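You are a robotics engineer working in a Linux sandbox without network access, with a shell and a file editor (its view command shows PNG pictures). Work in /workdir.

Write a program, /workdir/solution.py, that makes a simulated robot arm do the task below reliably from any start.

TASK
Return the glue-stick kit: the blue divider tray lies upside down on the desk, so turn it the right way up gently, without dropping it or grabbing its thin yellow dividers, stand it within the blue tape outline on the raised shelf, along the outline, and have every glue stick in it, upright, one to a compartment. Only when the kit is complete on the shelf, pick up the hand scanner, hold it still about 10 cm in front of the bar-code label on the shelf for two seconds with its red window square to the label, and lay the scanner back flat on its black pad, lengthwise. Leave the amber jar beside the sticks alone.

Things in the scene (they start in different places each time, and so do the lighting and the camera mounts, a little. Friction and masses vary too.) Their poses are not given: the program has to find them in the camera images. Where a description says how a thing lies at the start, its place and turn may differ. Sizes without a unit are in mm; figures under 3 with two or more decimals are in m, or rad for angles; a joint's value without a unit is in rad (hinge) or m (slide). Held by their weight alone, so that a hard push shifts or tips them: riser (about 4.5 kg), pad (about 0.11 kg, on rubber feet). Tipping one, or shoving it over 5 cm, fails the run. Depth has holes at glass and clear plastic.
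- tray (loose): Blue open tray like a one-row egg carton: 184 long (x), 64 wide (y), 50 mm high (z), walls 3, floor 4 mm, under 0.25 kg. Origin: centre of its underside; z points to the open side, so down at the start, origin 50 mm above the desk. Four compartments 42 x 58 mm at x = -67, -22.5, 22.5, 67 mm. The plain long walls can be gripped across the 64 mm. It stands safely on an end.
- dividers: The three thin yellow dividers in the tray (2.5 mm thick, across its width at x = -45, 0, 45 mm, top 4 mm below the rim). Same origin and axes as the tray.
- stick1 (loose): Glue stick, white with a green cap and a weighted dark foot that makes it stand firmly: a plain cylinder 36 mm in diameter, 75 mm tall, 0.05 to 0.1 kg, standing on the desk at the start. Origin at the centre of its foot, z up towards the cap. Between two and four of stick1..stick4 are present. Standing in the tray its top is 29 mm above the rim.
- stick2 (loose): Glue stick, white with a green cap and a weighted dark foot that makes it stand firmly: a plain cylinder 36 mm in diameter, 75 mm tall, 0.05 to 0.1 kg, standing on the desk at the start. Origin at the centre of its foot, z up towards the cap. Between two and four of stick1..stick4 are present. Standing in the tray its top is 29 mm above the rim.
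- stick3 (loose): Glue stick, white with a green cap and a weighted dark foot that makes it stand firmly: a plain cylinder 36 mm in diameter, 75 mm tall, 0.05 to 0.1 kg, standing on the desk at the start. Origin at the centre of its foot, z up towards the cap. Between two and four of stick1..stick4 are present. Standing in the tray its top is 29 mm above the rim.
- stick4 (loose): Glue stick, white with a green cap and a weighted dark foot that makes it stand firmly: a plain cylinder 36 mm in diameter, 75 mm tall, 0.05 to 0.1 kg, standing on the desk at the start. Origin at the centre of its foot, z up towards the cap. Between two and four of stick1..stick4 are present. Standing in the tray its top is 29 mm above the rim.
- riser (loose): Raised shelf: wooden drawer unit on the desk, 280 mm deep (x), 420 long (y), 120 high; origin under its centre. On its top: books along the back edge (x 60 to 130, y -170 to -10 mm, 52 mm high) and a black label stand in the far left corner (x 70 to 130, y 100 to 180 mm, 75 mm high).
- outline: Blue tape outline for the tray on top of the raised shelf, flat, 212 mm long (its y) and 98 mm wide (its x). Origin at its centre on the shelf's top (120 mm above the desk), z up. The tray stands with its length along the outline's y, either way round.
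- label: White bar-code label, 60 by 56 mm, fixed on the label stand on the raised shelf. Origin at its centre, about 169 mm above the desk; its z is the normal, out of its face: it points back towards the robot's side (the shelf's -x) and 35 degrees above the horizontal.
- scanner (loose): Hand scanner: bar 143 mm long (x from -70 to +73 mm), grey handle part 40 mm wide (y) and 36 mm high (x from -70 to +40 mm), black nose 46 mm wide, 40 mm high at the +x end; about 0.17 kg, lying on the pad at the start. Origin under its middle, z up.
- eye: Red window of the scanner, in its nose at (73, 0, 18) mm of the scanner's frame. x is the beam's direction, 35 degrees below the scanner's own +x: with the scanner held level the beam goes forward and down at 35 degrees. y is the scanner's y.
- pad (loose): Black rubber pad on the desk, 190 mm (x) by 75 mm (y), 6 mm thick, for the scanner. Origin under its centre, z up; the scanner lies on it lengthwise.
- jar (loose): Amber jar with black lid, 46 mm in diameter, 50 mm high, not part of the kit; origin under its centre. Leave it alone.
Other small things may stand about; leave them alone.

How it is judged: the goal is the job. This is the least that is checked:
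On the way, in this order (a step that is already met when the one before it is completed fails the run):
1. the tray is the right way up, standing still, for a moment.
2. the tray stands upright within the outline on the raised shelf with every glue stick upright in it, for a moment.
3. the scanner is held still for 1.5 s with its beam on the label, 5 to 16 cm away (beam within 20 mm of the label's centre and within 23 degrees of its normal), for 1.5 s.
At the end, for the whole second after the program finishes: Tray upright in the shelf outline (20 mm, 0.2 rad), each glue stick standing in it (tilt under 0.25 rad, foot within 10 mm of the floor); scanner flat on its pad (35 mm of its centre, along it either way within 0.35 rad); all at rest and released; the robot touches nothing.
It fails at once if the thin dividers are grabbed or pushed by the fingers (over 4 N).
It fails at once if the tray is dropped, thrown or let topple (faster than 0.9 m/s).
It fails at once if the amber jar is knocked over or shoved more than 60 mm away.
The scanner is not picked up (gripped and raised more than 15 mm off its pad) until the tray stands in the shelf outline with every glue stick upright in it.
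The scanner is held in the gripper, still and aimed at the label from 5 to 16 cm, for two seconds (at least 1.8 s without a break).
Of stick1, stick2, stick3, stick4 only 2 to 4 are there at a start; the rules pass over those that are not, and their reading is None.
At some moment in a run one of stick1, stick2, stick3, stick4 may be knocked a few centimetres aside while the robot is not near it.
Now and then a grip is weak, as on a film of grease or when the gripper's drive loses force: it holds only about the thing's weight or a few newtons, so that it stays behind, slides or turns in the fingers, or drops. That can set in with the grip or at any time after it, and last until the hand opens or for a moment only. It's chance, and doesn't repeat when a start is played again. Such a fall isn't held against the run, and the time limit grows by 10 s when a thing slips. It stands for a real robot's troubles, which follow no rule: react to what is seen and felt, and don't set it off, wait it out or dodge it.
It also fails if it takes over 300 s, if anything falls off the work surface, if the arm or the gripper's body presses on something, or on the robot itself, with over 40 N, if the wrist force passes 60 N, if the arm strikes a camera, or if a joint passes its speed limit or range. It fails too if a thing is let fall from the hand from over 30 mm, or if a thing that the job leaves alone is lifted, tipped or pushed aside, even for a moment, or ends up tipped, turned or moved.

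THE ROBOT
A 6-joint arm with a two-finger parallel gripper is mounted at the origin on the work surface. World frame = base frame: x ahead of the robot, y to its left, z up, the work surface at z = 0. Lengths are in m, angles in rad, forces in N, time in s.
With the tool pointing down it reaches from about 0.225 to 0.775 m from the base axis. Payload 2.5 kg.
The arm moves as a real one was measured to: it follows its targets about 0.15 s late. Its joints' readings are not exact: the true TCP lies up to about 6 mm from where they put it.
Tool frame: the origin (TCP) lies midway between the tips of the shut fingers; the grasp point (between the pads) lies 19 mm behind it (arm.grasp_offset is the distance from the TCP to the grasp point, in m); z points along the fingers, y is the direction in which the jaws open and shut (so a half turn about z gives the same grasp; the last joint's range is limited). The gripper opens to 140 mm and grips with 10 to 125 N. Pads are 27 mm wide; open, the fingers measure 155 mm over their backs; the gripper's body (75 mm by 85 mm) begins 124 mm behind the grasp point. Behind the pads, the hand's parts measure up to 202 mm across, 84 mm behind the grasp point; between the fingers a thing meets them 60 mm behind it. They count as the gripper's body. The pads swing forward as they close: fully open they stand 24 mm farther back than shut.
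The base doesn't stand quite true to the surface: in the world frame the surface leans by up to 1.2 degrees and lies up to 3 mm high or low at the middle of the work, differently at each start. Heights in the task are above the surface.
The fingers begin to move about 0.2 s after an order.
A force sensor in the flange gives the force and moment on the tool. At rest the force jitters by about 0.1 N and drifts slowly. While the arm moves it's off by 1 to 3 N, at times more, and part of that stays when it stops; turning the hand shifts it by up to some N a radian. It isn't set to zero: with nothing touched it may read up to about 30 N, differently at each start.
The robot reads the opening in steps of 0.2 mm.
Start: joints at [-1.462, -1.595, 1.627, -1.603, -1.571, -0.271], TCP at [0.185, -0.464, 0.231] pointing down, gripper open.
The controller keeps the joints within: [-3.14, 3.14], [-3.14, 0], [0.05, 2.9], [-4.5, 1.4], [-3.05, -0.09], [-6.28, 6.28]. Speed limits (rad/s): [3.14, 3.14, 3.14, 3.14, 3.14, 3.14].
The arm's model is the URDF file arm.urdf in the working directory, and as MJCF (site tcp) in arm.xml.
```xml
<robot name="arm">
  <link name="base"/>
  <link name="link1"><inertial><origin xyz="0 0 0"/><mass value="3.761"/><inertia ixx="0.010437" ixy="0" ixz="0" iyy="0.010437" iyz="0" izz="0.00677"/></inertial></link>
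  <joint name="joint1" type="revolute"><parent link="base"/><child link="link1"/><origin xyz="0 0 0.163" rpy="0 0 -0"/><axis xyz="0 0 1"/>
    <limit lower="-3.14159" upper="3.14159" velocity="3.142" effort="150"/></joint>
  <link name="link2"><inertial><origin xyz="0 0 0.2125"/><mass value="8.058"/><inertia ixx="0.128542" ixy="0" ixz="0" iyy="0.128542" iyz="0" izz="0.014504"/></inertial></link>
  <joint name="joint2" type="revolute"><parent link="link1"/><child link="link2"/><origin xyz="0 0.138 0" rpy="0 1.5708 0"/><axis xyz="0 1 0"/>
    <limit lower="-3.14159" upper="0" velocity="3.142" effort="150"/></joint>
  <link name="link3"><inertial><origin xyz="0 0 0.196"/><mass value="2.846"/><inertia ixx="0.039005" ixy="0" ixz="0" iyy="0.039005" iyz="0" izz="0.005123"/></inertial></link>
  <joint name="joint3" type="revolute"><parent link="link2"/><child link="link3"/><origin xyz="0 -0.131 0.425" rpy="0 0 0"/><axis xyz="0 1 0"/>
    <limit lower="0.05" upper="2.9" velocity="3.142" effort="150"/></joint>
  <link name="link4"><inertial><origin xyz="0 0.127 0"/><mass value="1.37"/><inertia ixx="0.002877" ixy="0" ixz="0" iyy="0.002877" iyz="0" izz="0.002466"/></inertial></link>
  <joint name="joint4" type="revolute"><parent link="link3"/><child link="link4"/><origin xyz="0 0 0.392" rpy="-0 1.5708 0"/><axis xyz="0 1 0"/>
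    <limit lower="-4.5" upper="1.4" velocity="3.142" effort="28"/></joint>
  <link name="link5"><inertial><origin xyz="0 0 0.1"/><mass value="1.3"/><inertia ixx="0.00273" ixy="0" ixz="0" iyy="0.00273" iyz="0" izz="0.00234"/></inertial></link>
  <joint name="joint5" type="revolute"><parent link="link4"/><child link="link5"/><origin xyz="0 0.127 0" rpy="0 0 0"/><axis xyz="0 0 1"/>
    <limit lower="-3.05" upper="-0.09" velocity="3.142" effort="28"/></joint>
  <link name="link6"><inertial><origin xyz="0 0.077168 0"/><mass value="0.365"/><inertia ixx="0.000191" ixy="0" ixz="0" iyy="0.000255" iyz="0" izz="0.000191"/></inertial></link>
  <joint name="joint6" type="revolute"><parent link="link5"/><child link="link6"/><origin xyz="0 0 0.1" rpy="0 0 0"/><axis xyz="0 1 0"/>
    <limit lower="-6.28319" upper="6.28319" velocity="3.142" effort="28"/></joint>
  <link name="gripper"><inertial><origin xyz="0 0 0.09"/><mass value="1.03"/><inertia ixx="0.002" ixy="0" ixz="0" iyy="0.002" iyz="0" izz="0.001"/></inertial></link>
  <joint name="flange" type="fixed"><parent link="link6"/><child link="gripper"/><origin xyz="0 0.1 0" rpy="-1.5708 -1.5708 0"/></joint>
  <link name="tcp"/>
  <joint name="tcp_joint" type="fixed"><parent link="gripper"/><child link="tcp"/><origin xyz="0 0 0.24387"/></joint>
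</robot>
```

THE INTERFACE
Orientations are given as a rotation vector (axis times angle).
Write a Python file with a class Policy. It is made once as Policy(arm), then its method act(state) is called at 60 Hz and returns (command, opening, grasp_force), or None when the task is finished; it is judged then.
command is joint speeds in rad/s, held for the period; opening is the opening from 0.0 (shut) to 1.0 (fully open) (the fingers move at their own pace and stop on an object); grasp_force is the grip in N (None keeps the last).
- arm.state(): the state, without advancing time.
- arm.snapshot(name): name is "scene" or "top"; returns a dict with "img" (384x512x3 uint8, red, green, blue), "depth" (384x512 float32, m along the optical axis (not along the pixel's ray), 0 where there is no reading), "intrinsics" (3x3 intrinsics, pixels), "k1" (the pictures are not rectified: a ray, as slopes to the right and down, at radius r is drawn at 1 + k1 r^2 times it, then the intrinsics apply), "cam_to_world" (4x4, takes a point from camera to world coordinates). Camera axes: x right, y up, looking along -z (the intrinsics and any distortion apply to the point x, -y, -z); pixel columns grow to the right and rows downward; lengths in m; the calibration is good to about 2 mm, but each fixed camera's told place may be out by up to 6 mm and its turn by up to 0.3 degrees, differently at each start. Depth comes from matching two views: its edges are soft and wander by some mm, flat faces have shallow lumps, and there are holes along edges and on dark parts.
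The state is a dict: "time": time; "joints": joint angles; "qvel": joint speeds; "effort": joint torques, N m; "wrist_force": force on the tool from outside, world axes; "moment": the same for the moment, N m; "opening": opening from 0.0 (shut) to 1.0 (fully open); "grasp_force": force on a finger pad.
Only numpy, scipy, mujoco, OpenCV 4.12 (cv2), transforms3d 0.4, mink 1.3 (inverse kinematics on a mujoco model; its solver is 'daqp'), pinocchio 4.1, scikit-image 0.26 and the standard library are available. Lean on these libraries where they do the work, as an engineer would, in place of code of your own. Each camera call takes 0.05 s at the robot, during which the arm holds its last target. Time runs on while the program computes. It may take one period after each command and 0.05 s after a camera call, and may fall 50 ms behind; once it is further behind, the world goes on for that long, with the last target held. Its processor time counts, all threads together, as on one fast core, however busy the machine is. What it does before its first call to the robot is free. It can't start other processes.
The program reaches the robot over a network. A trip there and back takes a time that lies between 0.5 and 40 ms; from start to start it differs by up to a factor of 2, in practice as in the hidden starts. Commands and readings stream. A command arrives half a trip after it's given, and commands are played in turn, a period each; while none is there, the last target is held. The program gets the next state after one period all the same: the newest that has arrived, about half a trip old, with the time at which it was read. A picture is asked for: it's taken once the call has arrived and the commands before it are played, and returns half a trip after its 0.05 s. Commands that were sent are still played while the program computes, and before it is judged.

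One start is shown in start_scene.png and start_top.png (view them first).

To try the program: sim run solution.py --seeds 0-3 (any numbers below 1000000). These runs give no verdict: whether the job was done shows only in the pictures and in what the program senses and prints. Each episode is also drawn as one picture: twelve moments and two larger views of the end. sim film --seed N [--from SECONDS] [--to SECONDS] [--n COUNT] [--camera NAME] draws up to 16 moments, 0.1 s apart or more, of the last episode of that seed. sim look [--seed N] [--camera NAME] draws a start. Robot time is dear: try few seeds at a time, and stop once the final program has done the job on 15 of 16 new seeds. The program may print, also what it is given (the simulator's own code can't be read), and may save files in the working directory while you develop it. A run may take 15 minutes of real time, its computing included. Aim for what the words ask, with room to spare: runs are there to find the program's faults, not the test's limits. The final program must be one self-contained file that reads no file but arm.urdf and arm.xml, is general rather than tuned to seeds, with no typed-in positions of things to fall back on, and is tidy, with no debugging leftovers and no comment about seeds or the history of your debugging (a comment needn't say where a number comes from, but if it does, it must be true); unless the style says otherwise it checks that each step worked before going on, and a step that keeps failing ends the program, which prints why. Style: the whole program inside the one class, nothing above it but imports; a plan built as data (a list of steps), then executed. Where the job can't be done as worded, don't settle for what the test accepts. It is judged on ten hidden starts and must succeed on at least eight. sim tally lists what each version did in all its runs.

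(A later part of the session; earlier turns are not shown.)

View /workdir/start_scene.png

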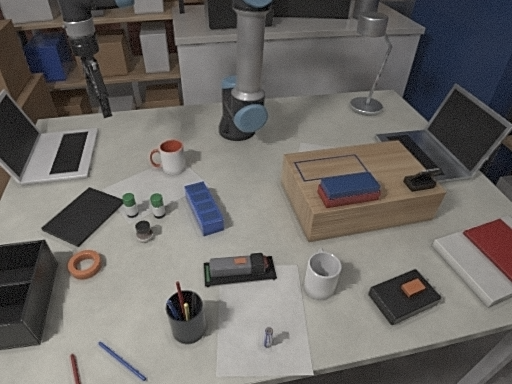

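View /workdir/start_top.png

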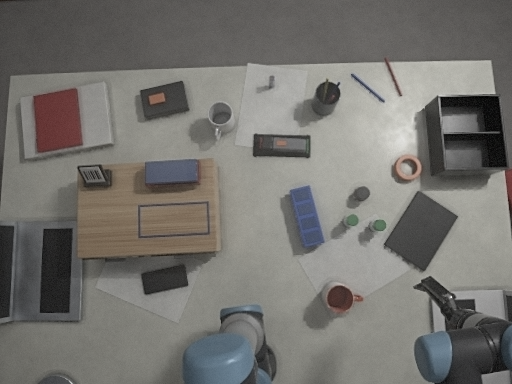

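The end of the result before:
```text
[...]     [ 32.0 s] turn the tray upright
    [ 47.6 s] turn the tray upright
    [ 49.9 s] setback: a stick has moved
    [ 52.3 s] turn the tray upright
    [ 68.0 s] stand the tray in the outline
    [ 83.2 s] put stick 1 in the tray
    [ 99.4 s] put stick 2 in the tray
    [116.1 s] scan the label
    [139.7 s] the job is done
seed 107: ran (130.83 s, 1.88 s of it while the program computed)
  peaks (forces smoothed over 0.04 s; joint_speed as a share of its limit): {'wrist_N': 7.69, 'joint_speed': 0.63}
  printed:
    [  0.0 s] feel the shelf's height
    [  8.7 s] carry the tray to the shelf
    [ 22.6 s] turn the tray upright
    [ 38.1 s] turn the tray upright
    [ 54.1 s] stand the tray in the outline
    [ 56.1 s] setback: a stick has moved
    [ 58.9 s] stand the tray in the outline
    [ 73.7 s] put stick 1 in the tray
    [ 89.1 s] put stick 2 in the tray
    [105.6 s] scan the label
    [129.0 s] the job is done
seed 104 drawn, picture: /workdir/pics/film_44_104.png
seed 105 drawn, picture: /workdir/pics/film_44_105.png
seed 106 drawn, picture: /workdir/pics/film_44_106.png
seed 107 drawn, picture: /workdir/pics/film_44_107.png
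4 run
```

```bash
cd /workdir && cat > dev/mont.py <<'E'
import cv2,sys,glob,numpy as np
rows=[]
for s in sys.argv[1:]:
    im=cv2.imread(sorted(glob.glob(f'pics/film_*_{s}.png'))[-1])
    a=cv2.resize(im[0:225,0:300],(600,450))
    r=np.hstack([a,im[675:1125]]); cv2.putText(r,s,(250,25),0,0.9,(0,255,255),2); rows.append(r[40:400] if 0 else r)
cv2.imwrite('dev/mont.png',np.vstack(rows))
E
python3 dev/mont.py 104 105 106 107
```

View /workdir/dev/mont.png

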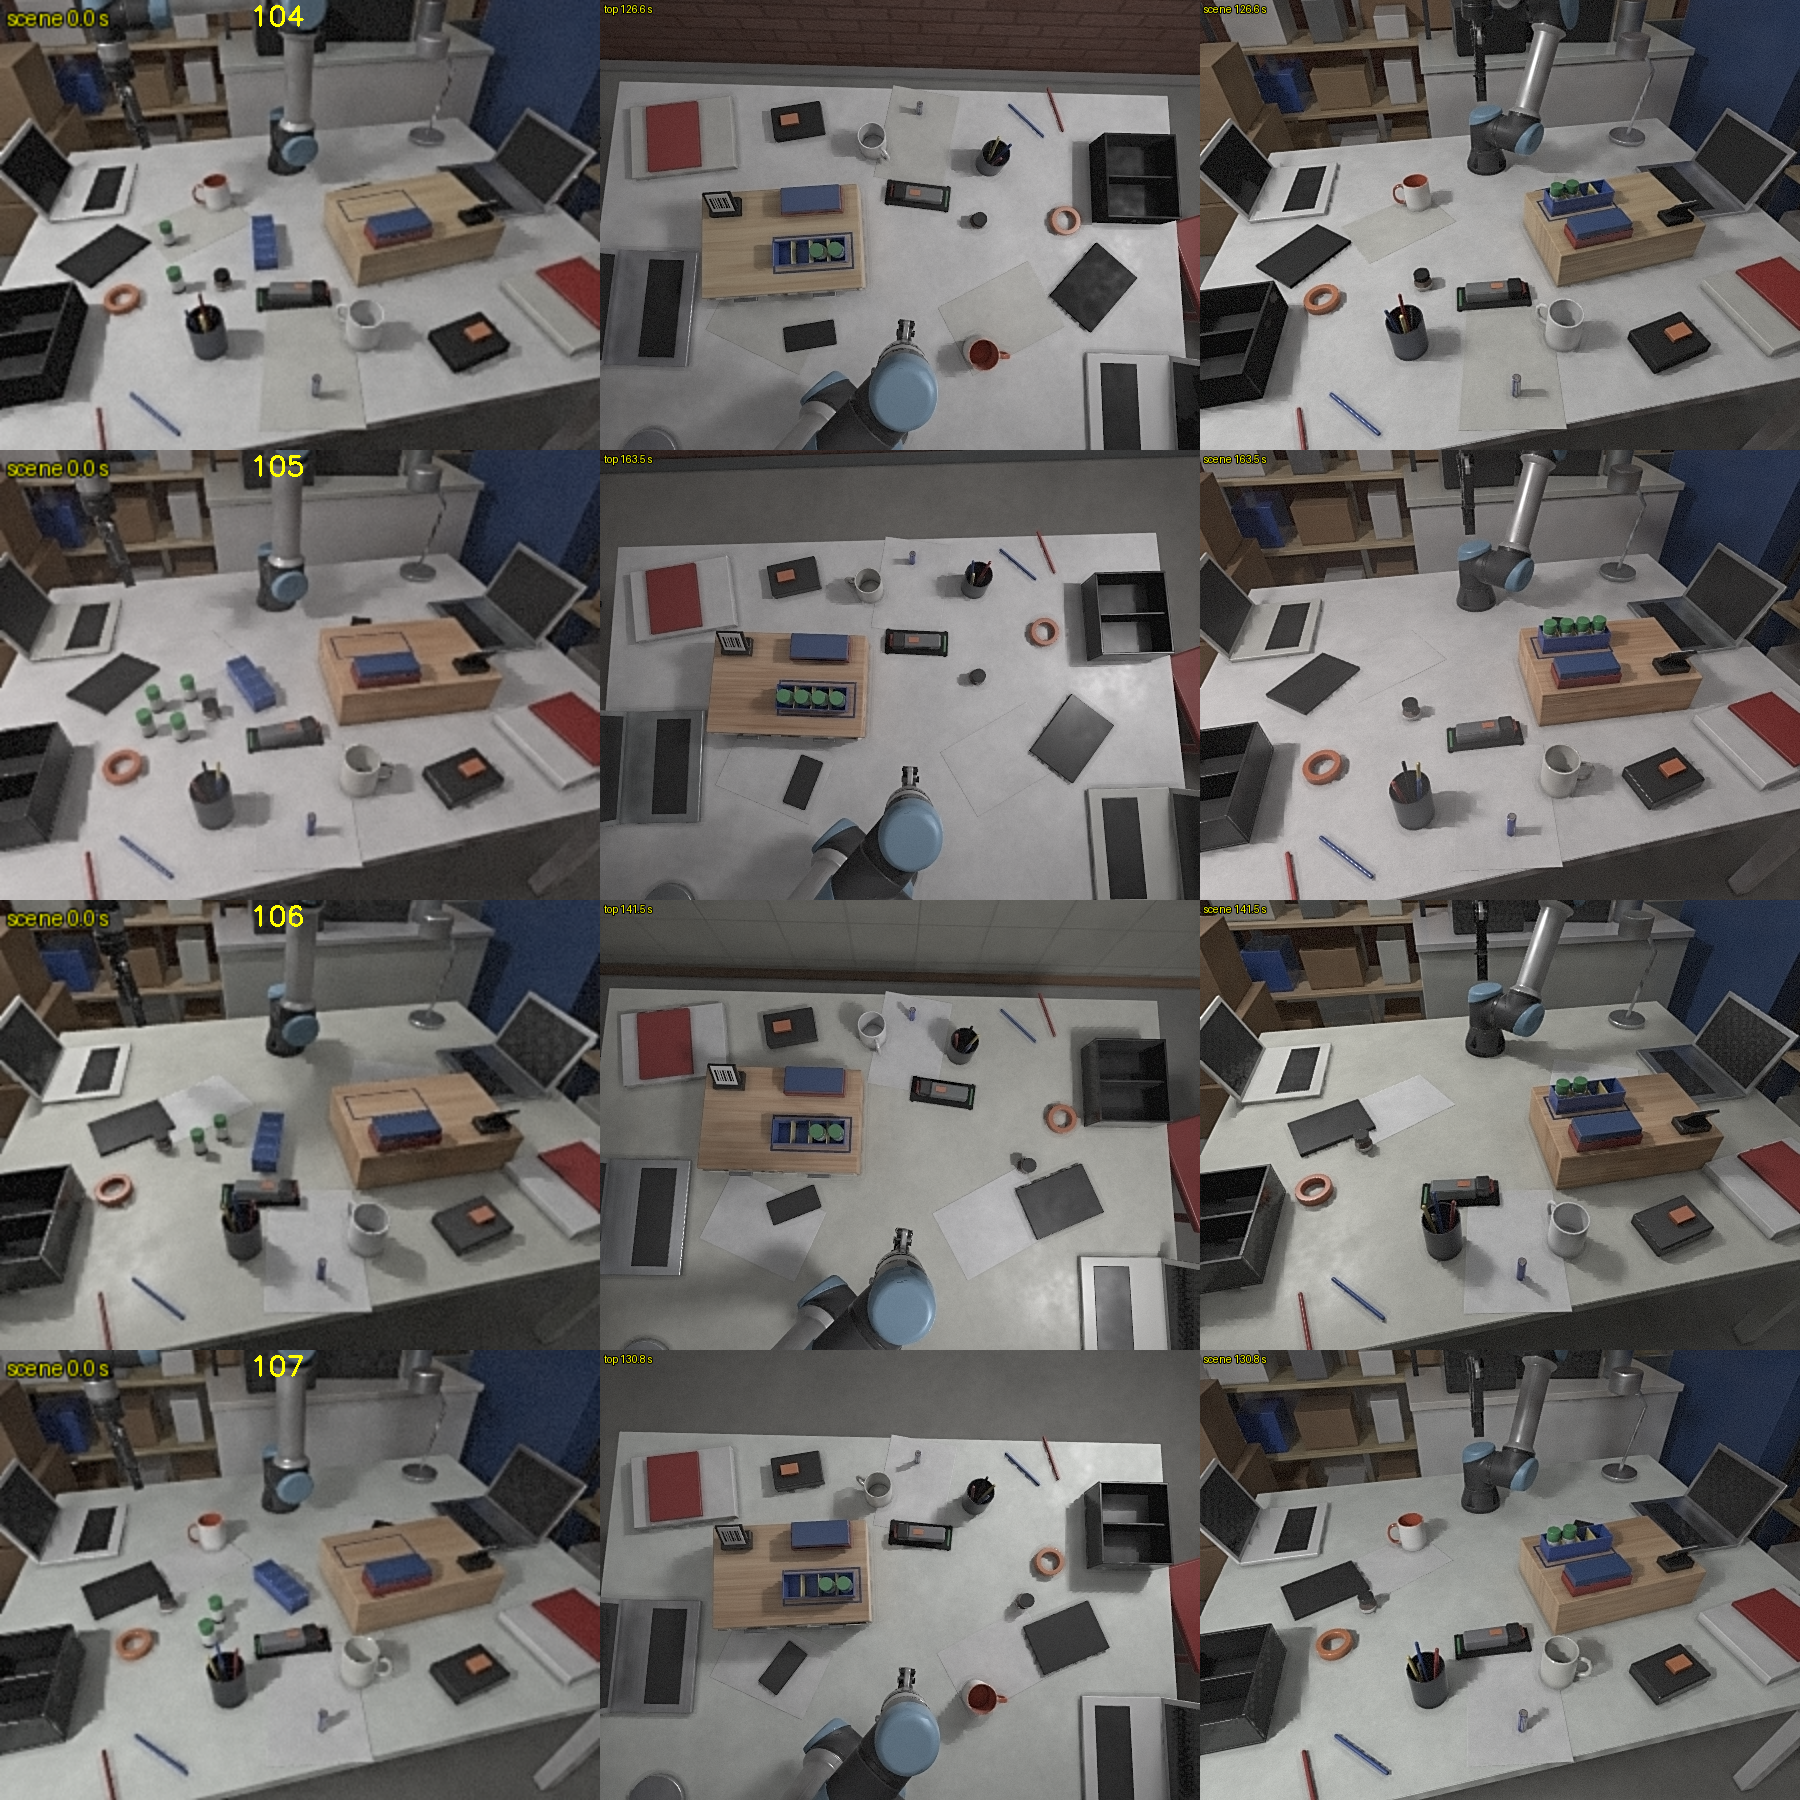

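```bash
cd /workdir && sim run solution.py --seeds 108-111 | tee dev/final3; python3 dev/mont.py 108 109 110 111
```

View /workdir/dev/mont.png

```text
seed 108: ran (171.49 s, 2.45 s of it while the program computed)
  peaks (forces smoothed over 0.04 s; joint_speed as a share of its limit): {'wrist_N': 7.26, 'joint_speed': 0.55}
  printed:
    [  0.0 s] feel the shelf's height
    [  9.0 s] carry the tray to the shelf
    [ 15.6 s] setback: the fingers got no firm hold of the tray
    [ 18.0 s] carry the tray to the shelf
    [ 32.2 s] turn the tray upright
    [ 47.7 s] turn the tray upright
    [ 63.5 s] stand the tray in the outline
    [ 78.5 s] put stick 1 in the tray
    [ 94.1 s] put stick 2 in the tray
    [111.6 s] put stick 3 in the tray
    [128.2 s] put stick 4 in the tray
    [145.5 s] scan the label
    [169.7 s] the job is done
seed 109: ran (126.06 s, 1.63 s of it while the program computed)
  peaks (forces smoothed over 0.04 s; joint_speed as a share of its limit): {'wrist_N': 7.72, 'joint_speed': 0.6}
  printed:
    [  0.0 s] feel the shelf's height
    [  8.6 s] carry the tray to the shelf
    [ 21.9 s] turn the tray upright
    [ 37.4 s] turn the tray upright
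    [ 53.1 s] stand the tray in the outline
    [ 68.1 s] put stick 1 in the tray
    [ 83.8 s] put stick 2 in the tray
    [101.1 s] scan the label
    [124.3 s] the job is done
seed 110: ran (127.12 s, 1.62 s of it while the program computed)
  peaks (forces smoothed over 0.04 s; joint_speed as a share of its limit): {'wrist_N': 8.21, 'joint_speed': 0.54}
  printed:
    [  0.0 s] feel the shelf's height
    [  8.6 s] carry the tray to the shelf
    [ 22.1 s] turn the tray upright
    [ 37.8 s] turn the tray upright
    [ 54.2 s] stand the tray in the outline
    [ 69.4 s] put stick 1 in the tray
    [ 84.6 s] put stick 2 in the tray
    [101.8 s] scan the label
    [125.4 s] the job is done
seed 111: ran (177.26 s, 2.98 s of it while the program computed)
  peaks (forces smoothed over 0.04 s; joint_speed as a share of its limit): {'wrist_N': 8.47, 'joint_speed': 0.61}
  printed:
    [  0.0 s] feel the shelf's height
    [  9.2 s] carry the tray to the shelf
    [ 23.3 s] turn the tray upright
    [ 29.3 s] the tray has shifted in the hand
    [ 33.2 s] setback: the tray did not come up firmly
    [ 35.7 s] turn the tray upright
    [ 51.3 s] turn the tray upright
    [ 68.8 s] stand the tray in the outline
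    [ 83.5 s] put stick 1 in the tray
    [ 99.2 s] put stick 2 in the tray
    [116.2 s] put stick 3 in the tray
    [134.1 s] put stick 4 in the tray
    [151.6 s] scan the label
    [175.5 s] the job is done
seed 108 drawn, picture: /workdir/pics/film_48_108.png
seed 109 drawn, picture: /workdir/pics/film_48_109.png
seed 110 drawn, picture: /workdir/pics/film_48_110.png
seed 111 drawn, picture: /workdir/pics/film_48_111.png
4 run
```

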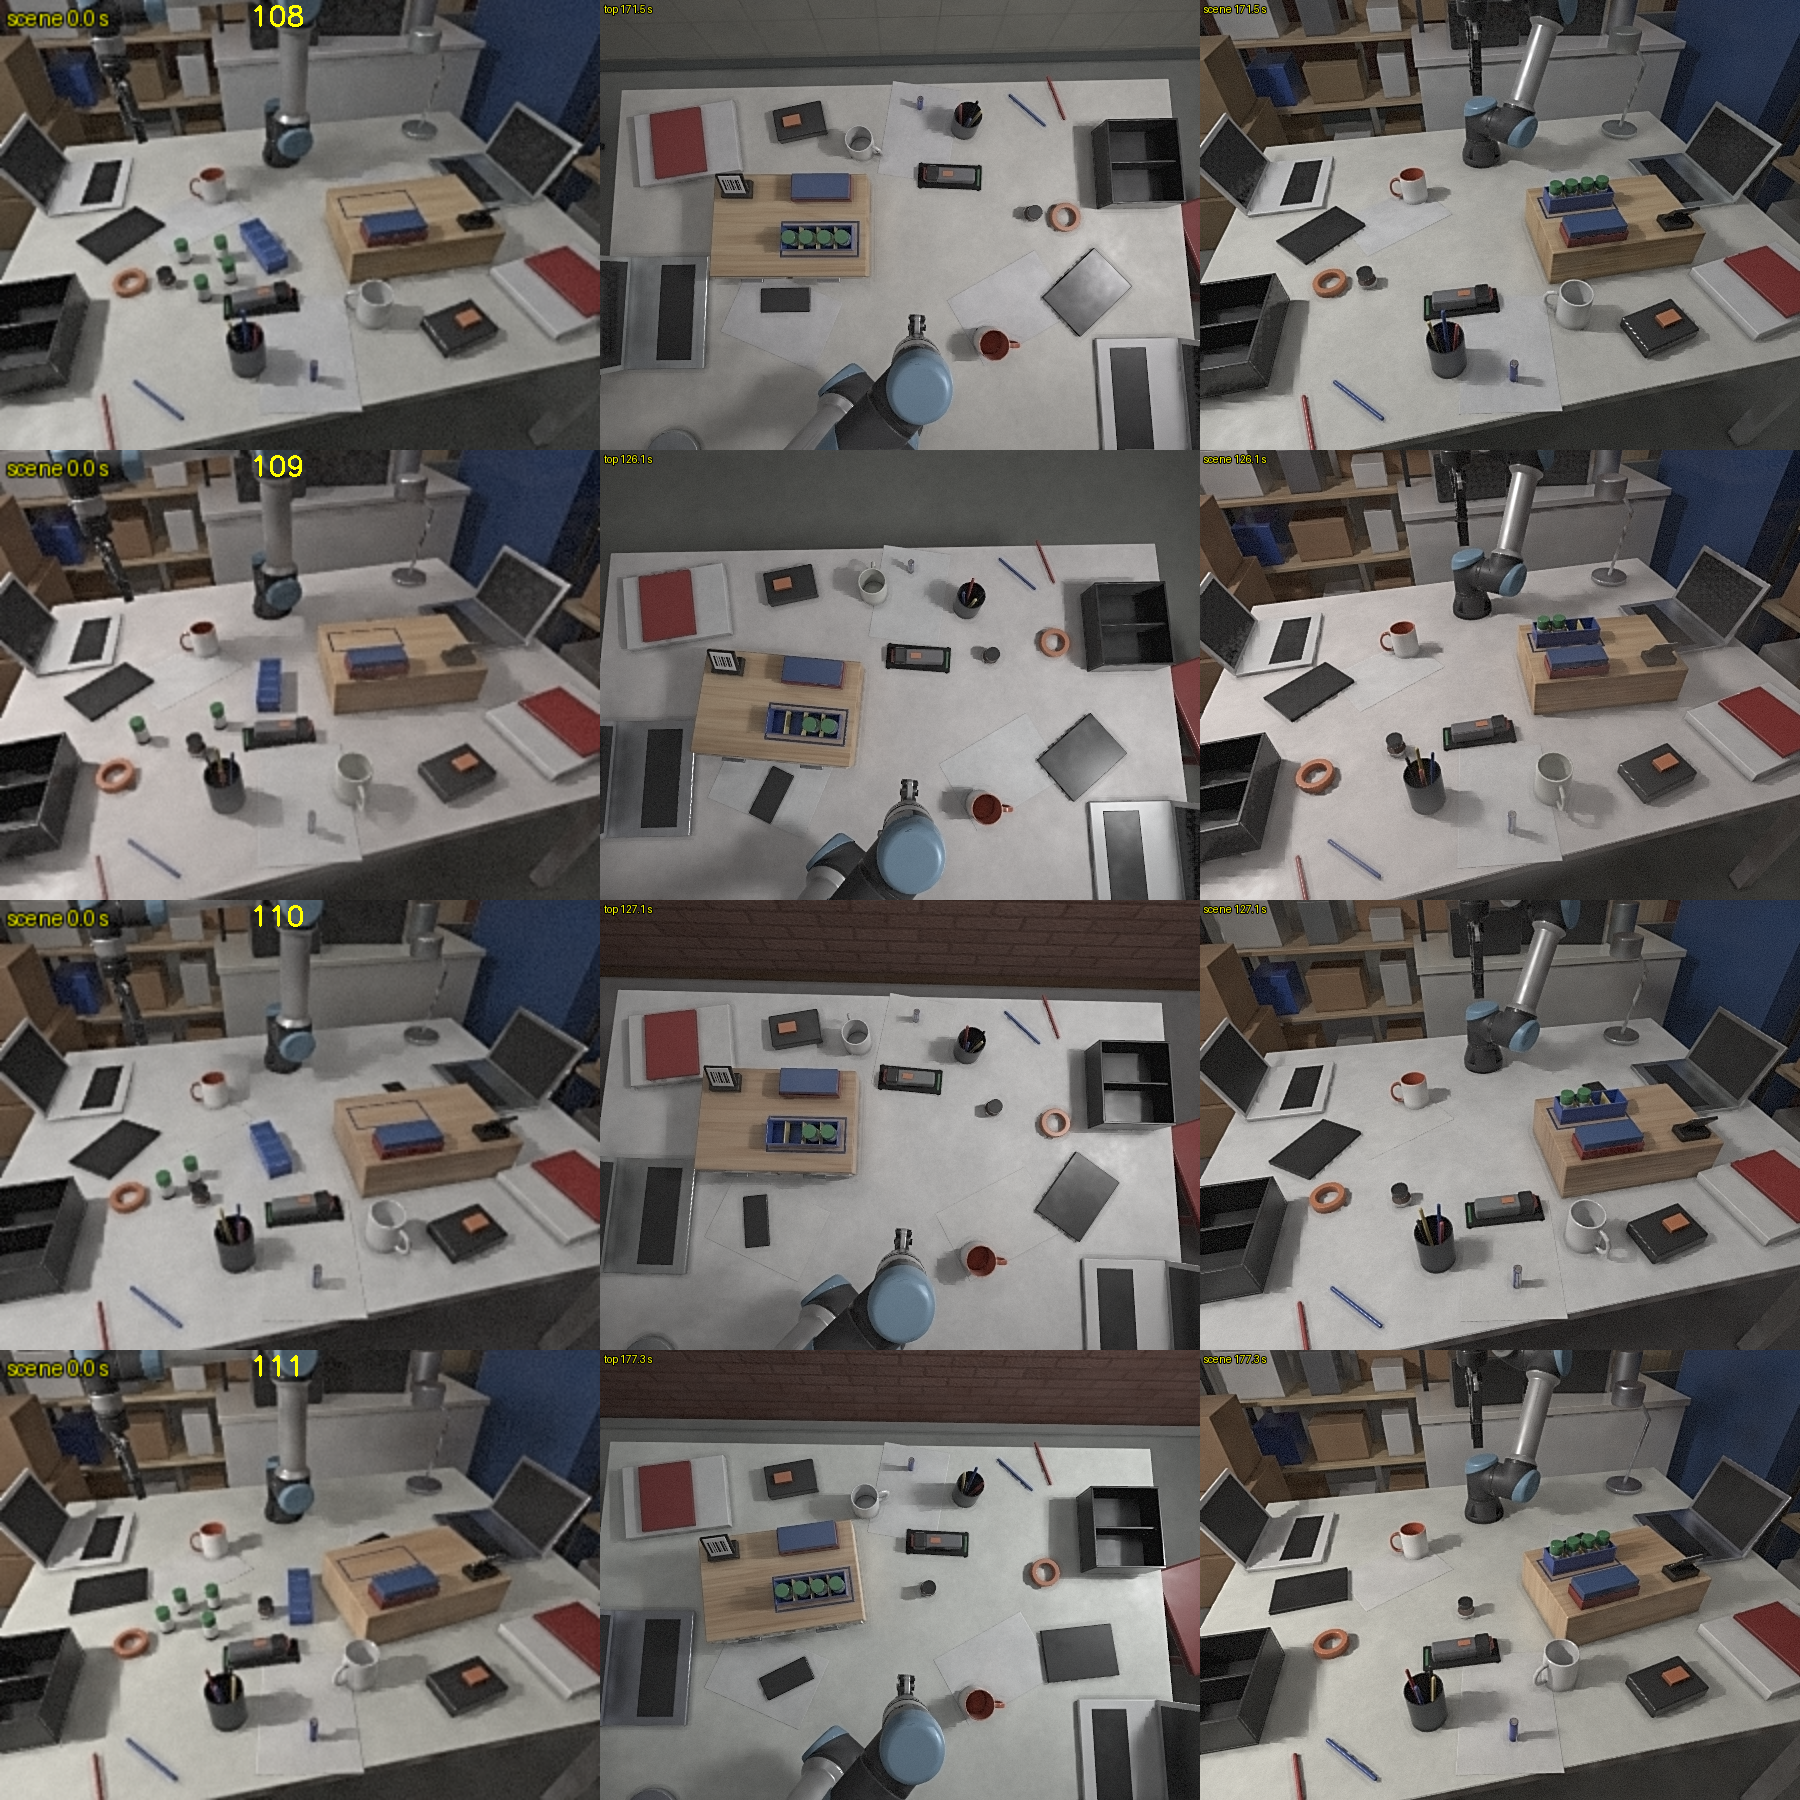

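```bash
cd /workdir && sim run solution.py --seeds 112-115 | tee dev/final4; python3 dev/mont.py 112 113 114 115; sim film --seed 111 --from 27.5 --to 34 --n 12 --camera scene; sim film --seed 102 --from 64 --to 68.4 --n 12 --camera scene
```

View /workdir/dev/mont.png

```text
seed 112: ran (136.71 s, 1.77 s of it while the program computed)
  peaks (forces smoothed over 0.04 s; joint_speed as a share of its limit): {'wrist_N': 9.22, 'joint_speed': 0.55}
  printed:
    [  0.0 s] feel the shelf's height
    [  9.6 s] carry the tray to the shelf
    [ 24.4 s] turn the tray upright
    [ 40.6 s] turn the tray upright
    [ 57.0 s] stand the tray in the outline
    [ 59.0 s] setback: a stick has moved
    [ 61.8 s] stand the tray in the outline
    [ 71.6 s] the tray has shifted in the hand
    [ 78.4 s] put stick 1 in the tray
    [ 94.2 s] put stick 2 in the tray
    [111.5 s] scan the label
    [134.9 s] the job is done
seed 113: ran (181.07 s, 2.77 s of it while the program computed)
  peaks (forces smoothed over 0.04 s; joint_speed as a share of its limit): {'wrist_N': 7.2, 'joint_speed': 0.6}
  printed:
    [  0.0 s] feel the shelf's height
    [  9.2 s] carry the tray to the shelf
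    [ 23.0 s] turn the tray upright
    [ 38.4 s] turn the tray upright
    [ 46.0 s] setback: the fingers got no firm hold of the tray
    [ 48.1 s] turn the tray upright
    [ 63.6 s] stand the tray in the outline
    [ 78.6 s] put stick 1 in the tray
    [ 94.4 s] put stick 2 in the tray
    [111.4 s] put stick 3 in the tray
    [128.1 s] put stick 4 in the tray
    [145.8 s] scan the label
    [152.9 s] setback: the fingers got no firm hold of the scanner
    [155.7 s] scan the label
    [179.4 s] the job is done
seed 114: ran (140.11 s, 2.13 s of it while the program computed)
  peaks (forces smoothed over 0.04 s; joint_speed as a share of its limit): {'wrist_N': 6.86, 'joint_speed': 0.56}
  printed:
    [  0.0 s] feel the shelf's height
    [  9.5 s] carry the tray to the shelf
    [ 11.7 s] setback: a stick has moved
    [ 14.3 s] carry the tray to the shelf
    [ 27.9 s] turn the tray upright
    [ 43.2 s] turn the tray upright
    [ 58.9 s] stand the tray in the outline
    [ 65.3 s] setback: the fingers got no firm hold of the tray
    [ 67.8 s] stand the tray in the outline
    [ 82.7 s] put stick 1 in the tray
    [ 98.8 s] put stick 2 in the tray
    [114.8 s] scan the label
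    [138.3 s] the job is done
seed 115: ran (159.95 s, 2.29 s of it while the program computed)
  peaks (forces smoothed over 0.04 s; joint_speed as a share of its limit): {'wrist_N': 6.39, 'joint_speed': 0.5}
  printed:
    [  0.0 s] feel the shelf's height
    [  8.9 s] carry the tray to the shelf
    [ 22.6 s] turn the tray upright
    [ 37.9 s] turn the tray upright
    [ 53.5 s] stand the tray in the outline
    [ 68.7 s] put stick 1 in the tray
    [ 84.5 s] put stick 2 in the tray
    [100.7 s] put stick 3 in the tray
    [118.0 s] put stick 4 in the tray
    [134.7 s] scan the label
    [158.2 s] the job is done
seed 112 drawn, picture: /workdir/pics/film_52_112.png
seed 113 drawn, picture: /workdir/pics/film_52_113.png
seed 114 drawn, picture: /workdir/pics/film_52_114.png
seed 115 drawn, picture: /workdir/pics/film_52_115.png
4 run
picture: /workdir/pics/part_4_111.png
picture: /workdir/pics/part_5_102.png
```

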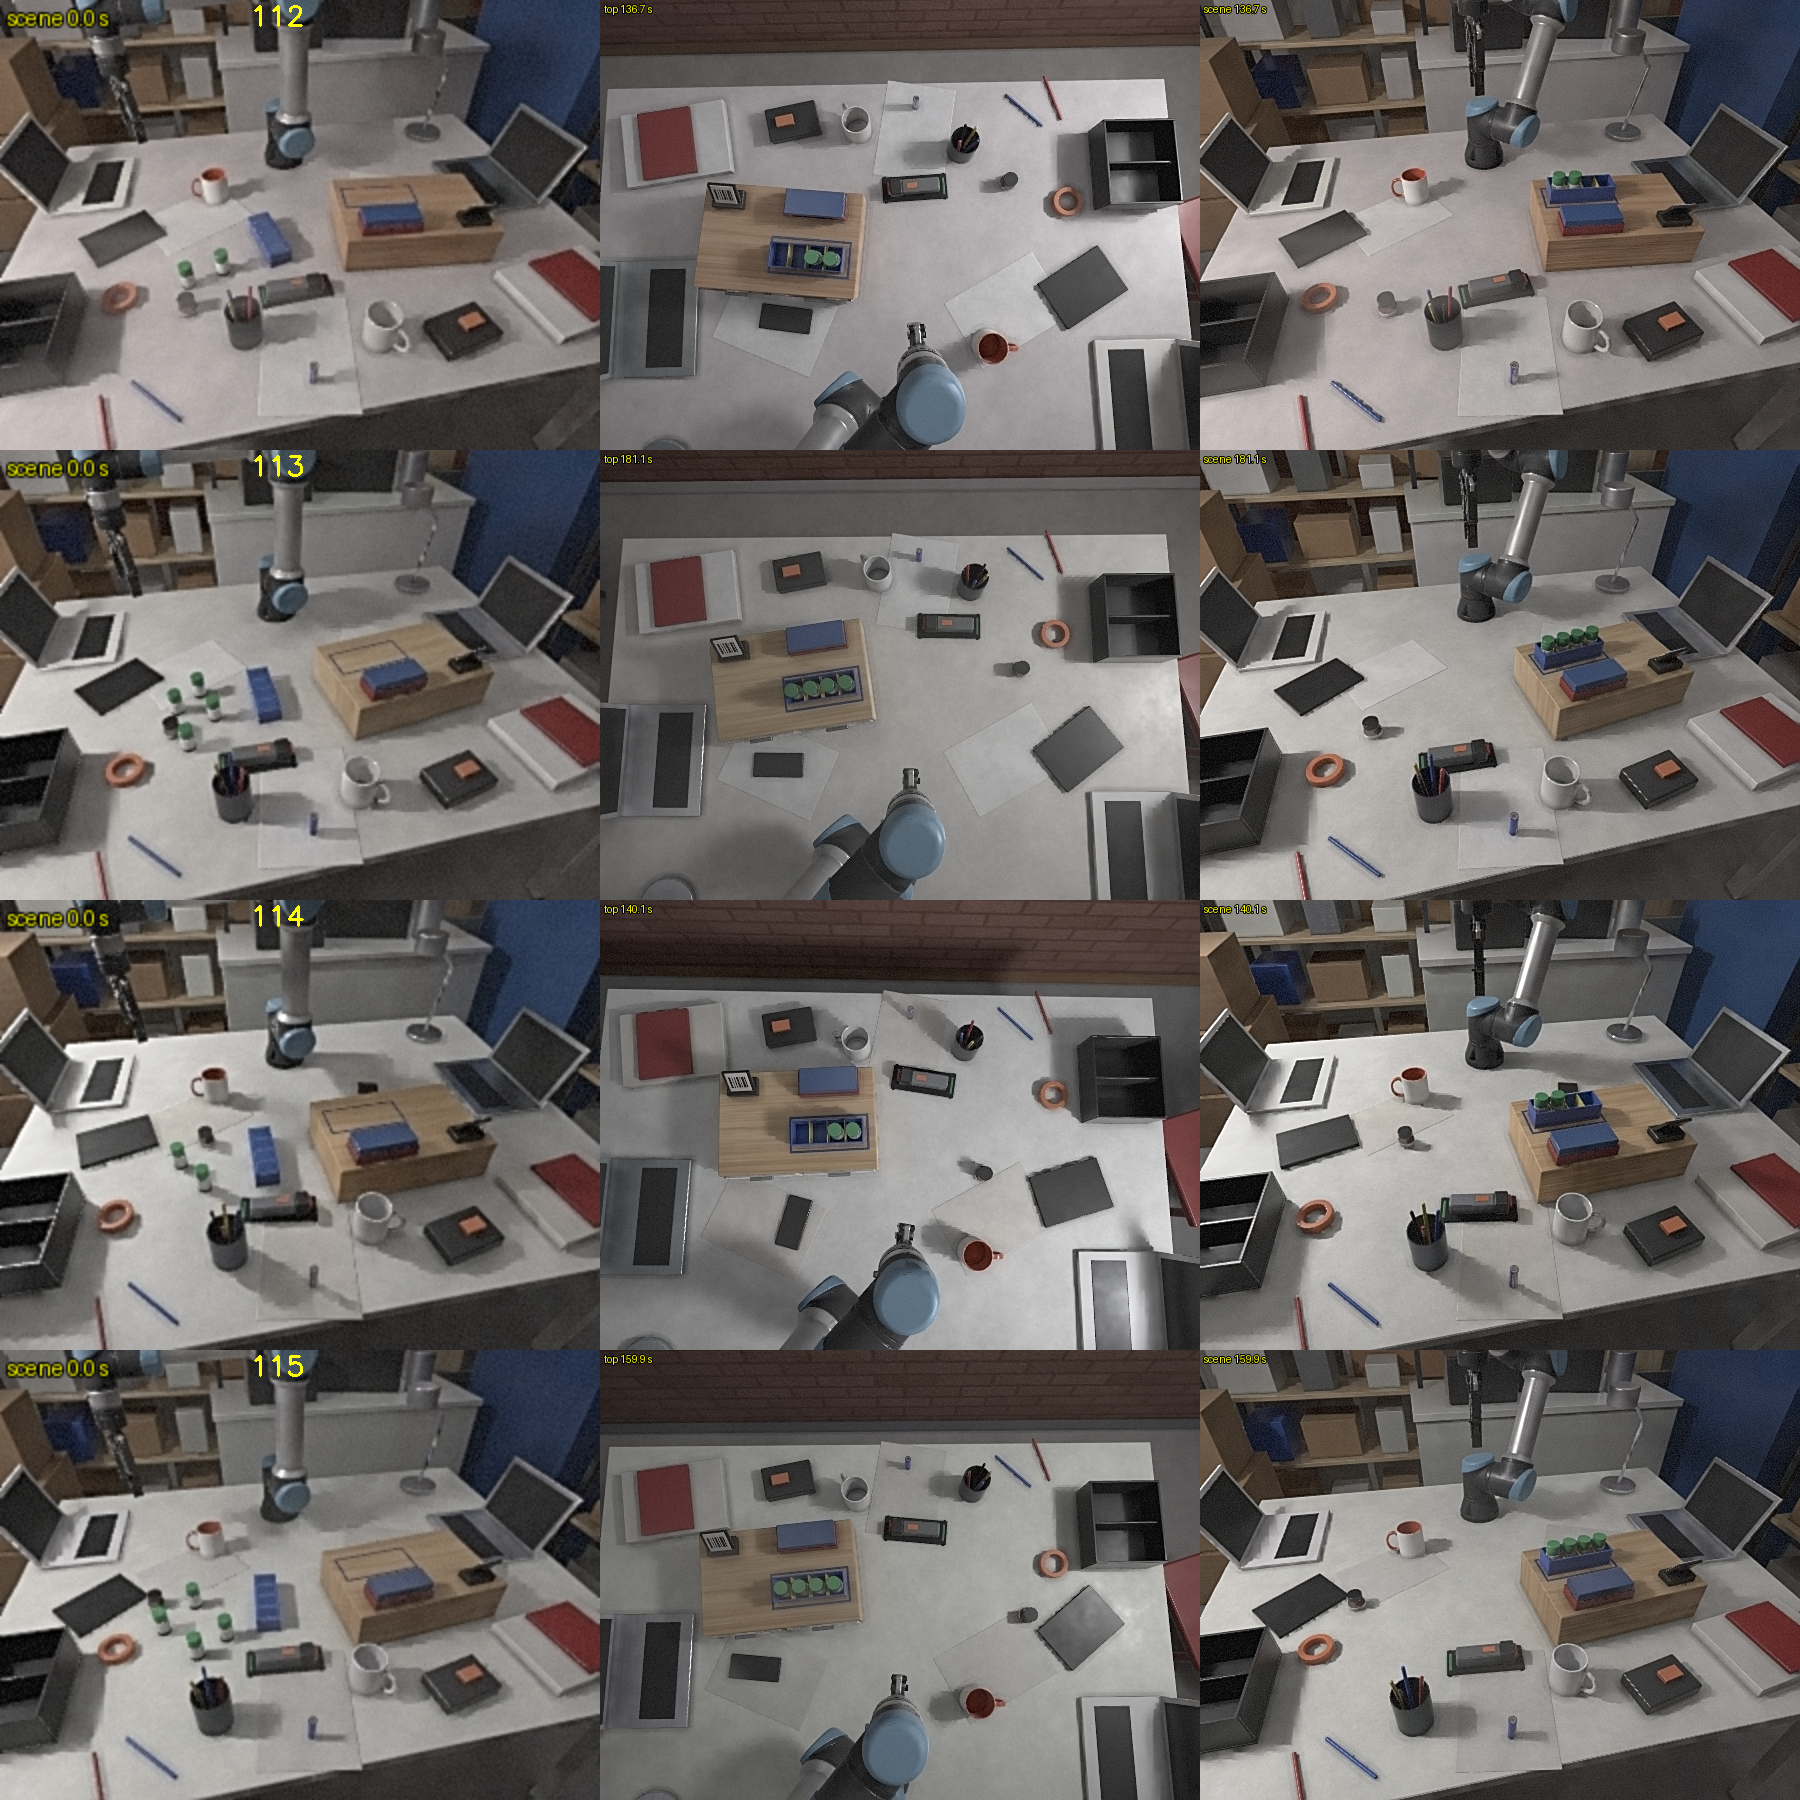

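View /workdir/pics/part_4_111.png

View /workdir/pics/part_5_102.png

```bash
cd /workdir && sim film --seed 115 --from 143.5 --to 148.5 --n 6 --camera top; sim tally | tail -30; grep -n -i "seed\b" solution.py | head -20; wc -l solution.py
```

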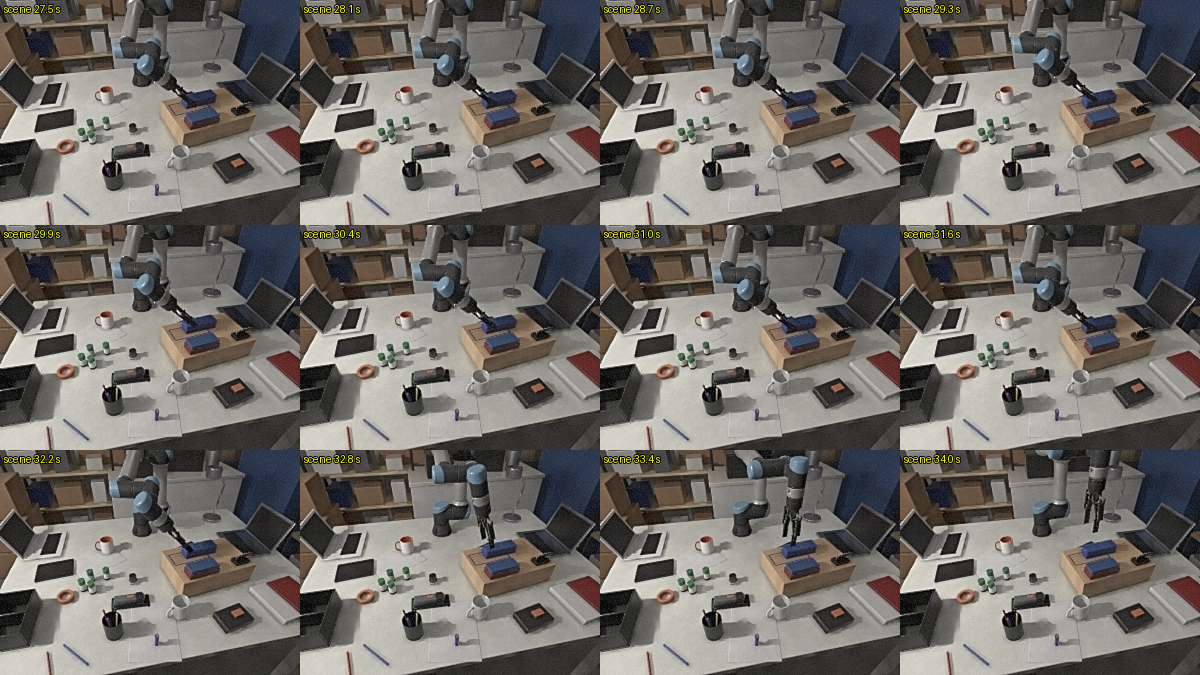

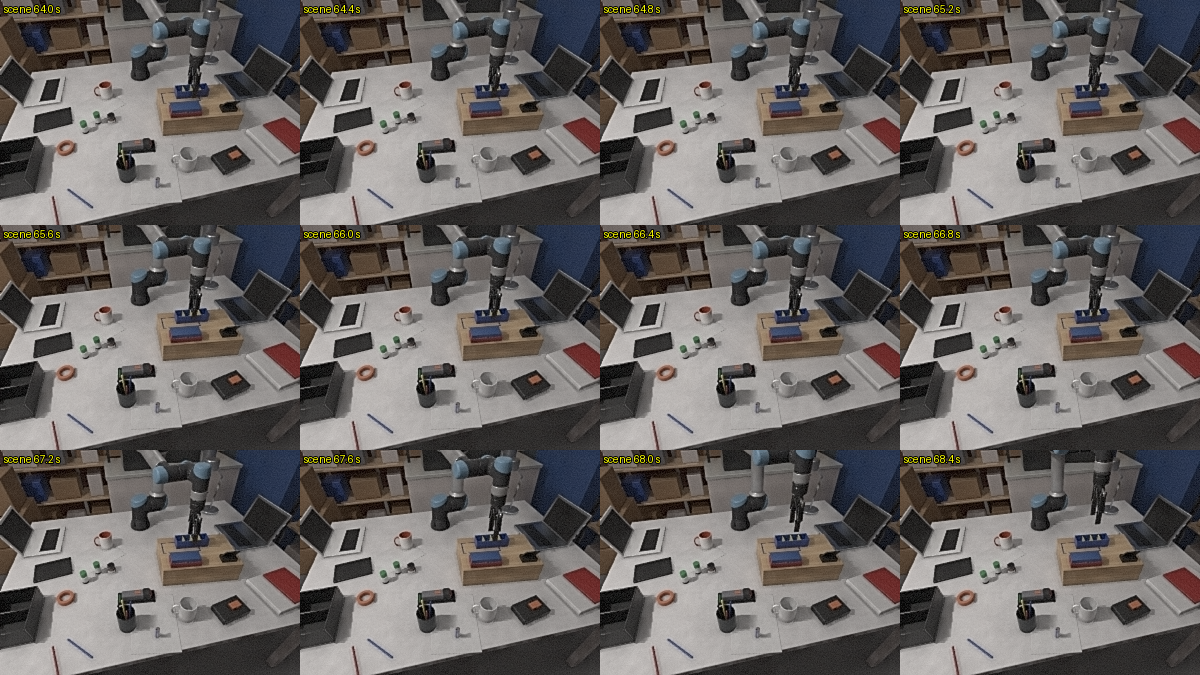

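```text
picture: /workdir/pics/part_6_115.png
version 1, dev/grab.py: 12 runs, on seeds 0-11; peak wrist force 0 N, highest fall 0 mm, largest shift of a thing to be left alone 0 mm
version 2, dev/exp1.py: 1 runs, on seeds 0; peak wrist force 25 N, highest fall 0 mm, largest shift of a thing to be left alone 0 mm
version 3, dev/run.py: 1 runs, on seeds 0; peak wrist force 14 N, highest fall 4 mm, largest shift of a thing to be left alone 0 mm
version 4, dev/run.py: 2 runs, on seeds 0-1; peak wrist force 64 N, highest fall 0 mm, largest shift of a thing to be left alone 0 mm
version 5, dev/run.py: 2 runs, on seeds 2-3; peak wrist force 12 N, highest fall 11 mm, largest shift of a thing to be left alone 0 mm
version 6, dev/run.py: 2 runs, on seeds 2-3; peak wrist force 9 N, highest fall 0 mm, largest shift of a thing to be left alone 0 mm
version 7, dev/run.py: 2 runs, on seeds 4-5; peak wrist force 9 N, highest fall 45 mm, largest shift of a thing to be left alone 0 mm
version 8, dev/run.py: 2 runs, on seeds 6-7; peak wrist force 12 N, highest fall 53 mm, largest shift of a thing to be left alone 0 mm
version 9, dev/run.py: 4 runs, on seeds 8-11; peak wrist force 8 N, highest fall 56 mm, largest shift of a thing to be left alone 0 mm
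version 10, dev/run.py: 4 runs, on seeds 20-23; peak wrist force 8 N, highest fall 1 mm, largest shift of a thing to be left alone 0 mm
version 11, dev/run.py: 4 runs, on seeds 21-24; peak wrist force 8 N, highest fall 0 mm, largest shift of a thing to be left alone 0 mm
version 12, solution.py as it stands: 16 runs, on seeds 100-115; peak wrist force 10 N, highest fall 1 mm, largest shift of a thing to be left alone 0 mm
658:    def solve(self, hand, seed):
663:        self.kinematics.update(seed)
955:        def moved(seed, p):
956:            return self.frame(seed[:3, 3] + p[:3], *p[3:]) @ self.frame(-seed[:3, 3]) @ seed
958:        def slid(seed, p):
959:            return moved(seed, np.r_[p[:2], 0, p[2], 0, 0])
961:        level = [(seed, *self.fit_box(name, points, partial(slid, seed), np.zeros(3)))
962:                 for seed in seeds]
963:        seed, p, level_misfit = min(level, key=lambda fit: fit[2])
964:        pose = slid(seed, p)
1181:        seed = self.last_left.get("scanner")
1182:        standing = (seed is not None and abs(seed[2, 0]) > 0.9
1183:                    and (points_near(seed)[:, 2] > seed[2, 3]).sum() > 40)
1185:            seed = self.find_bar(view, size)
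1186:        pose = self.fit_resting("scanner", points_near(seed), [seed])
1263 solution.py
```

View /workdir/pics/part_6_115.png

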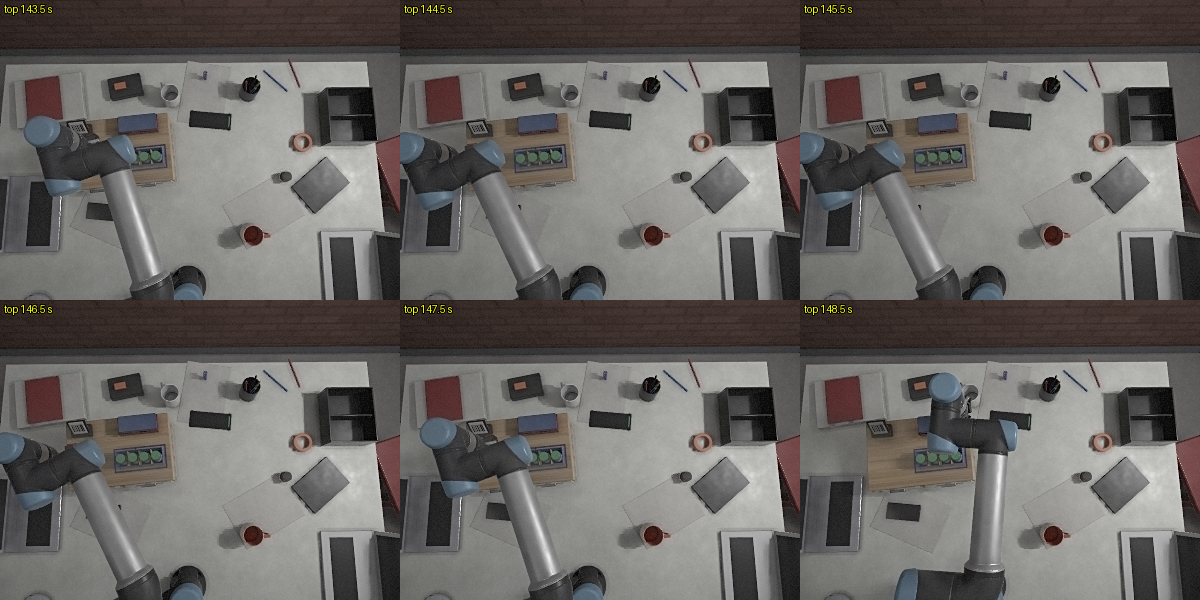

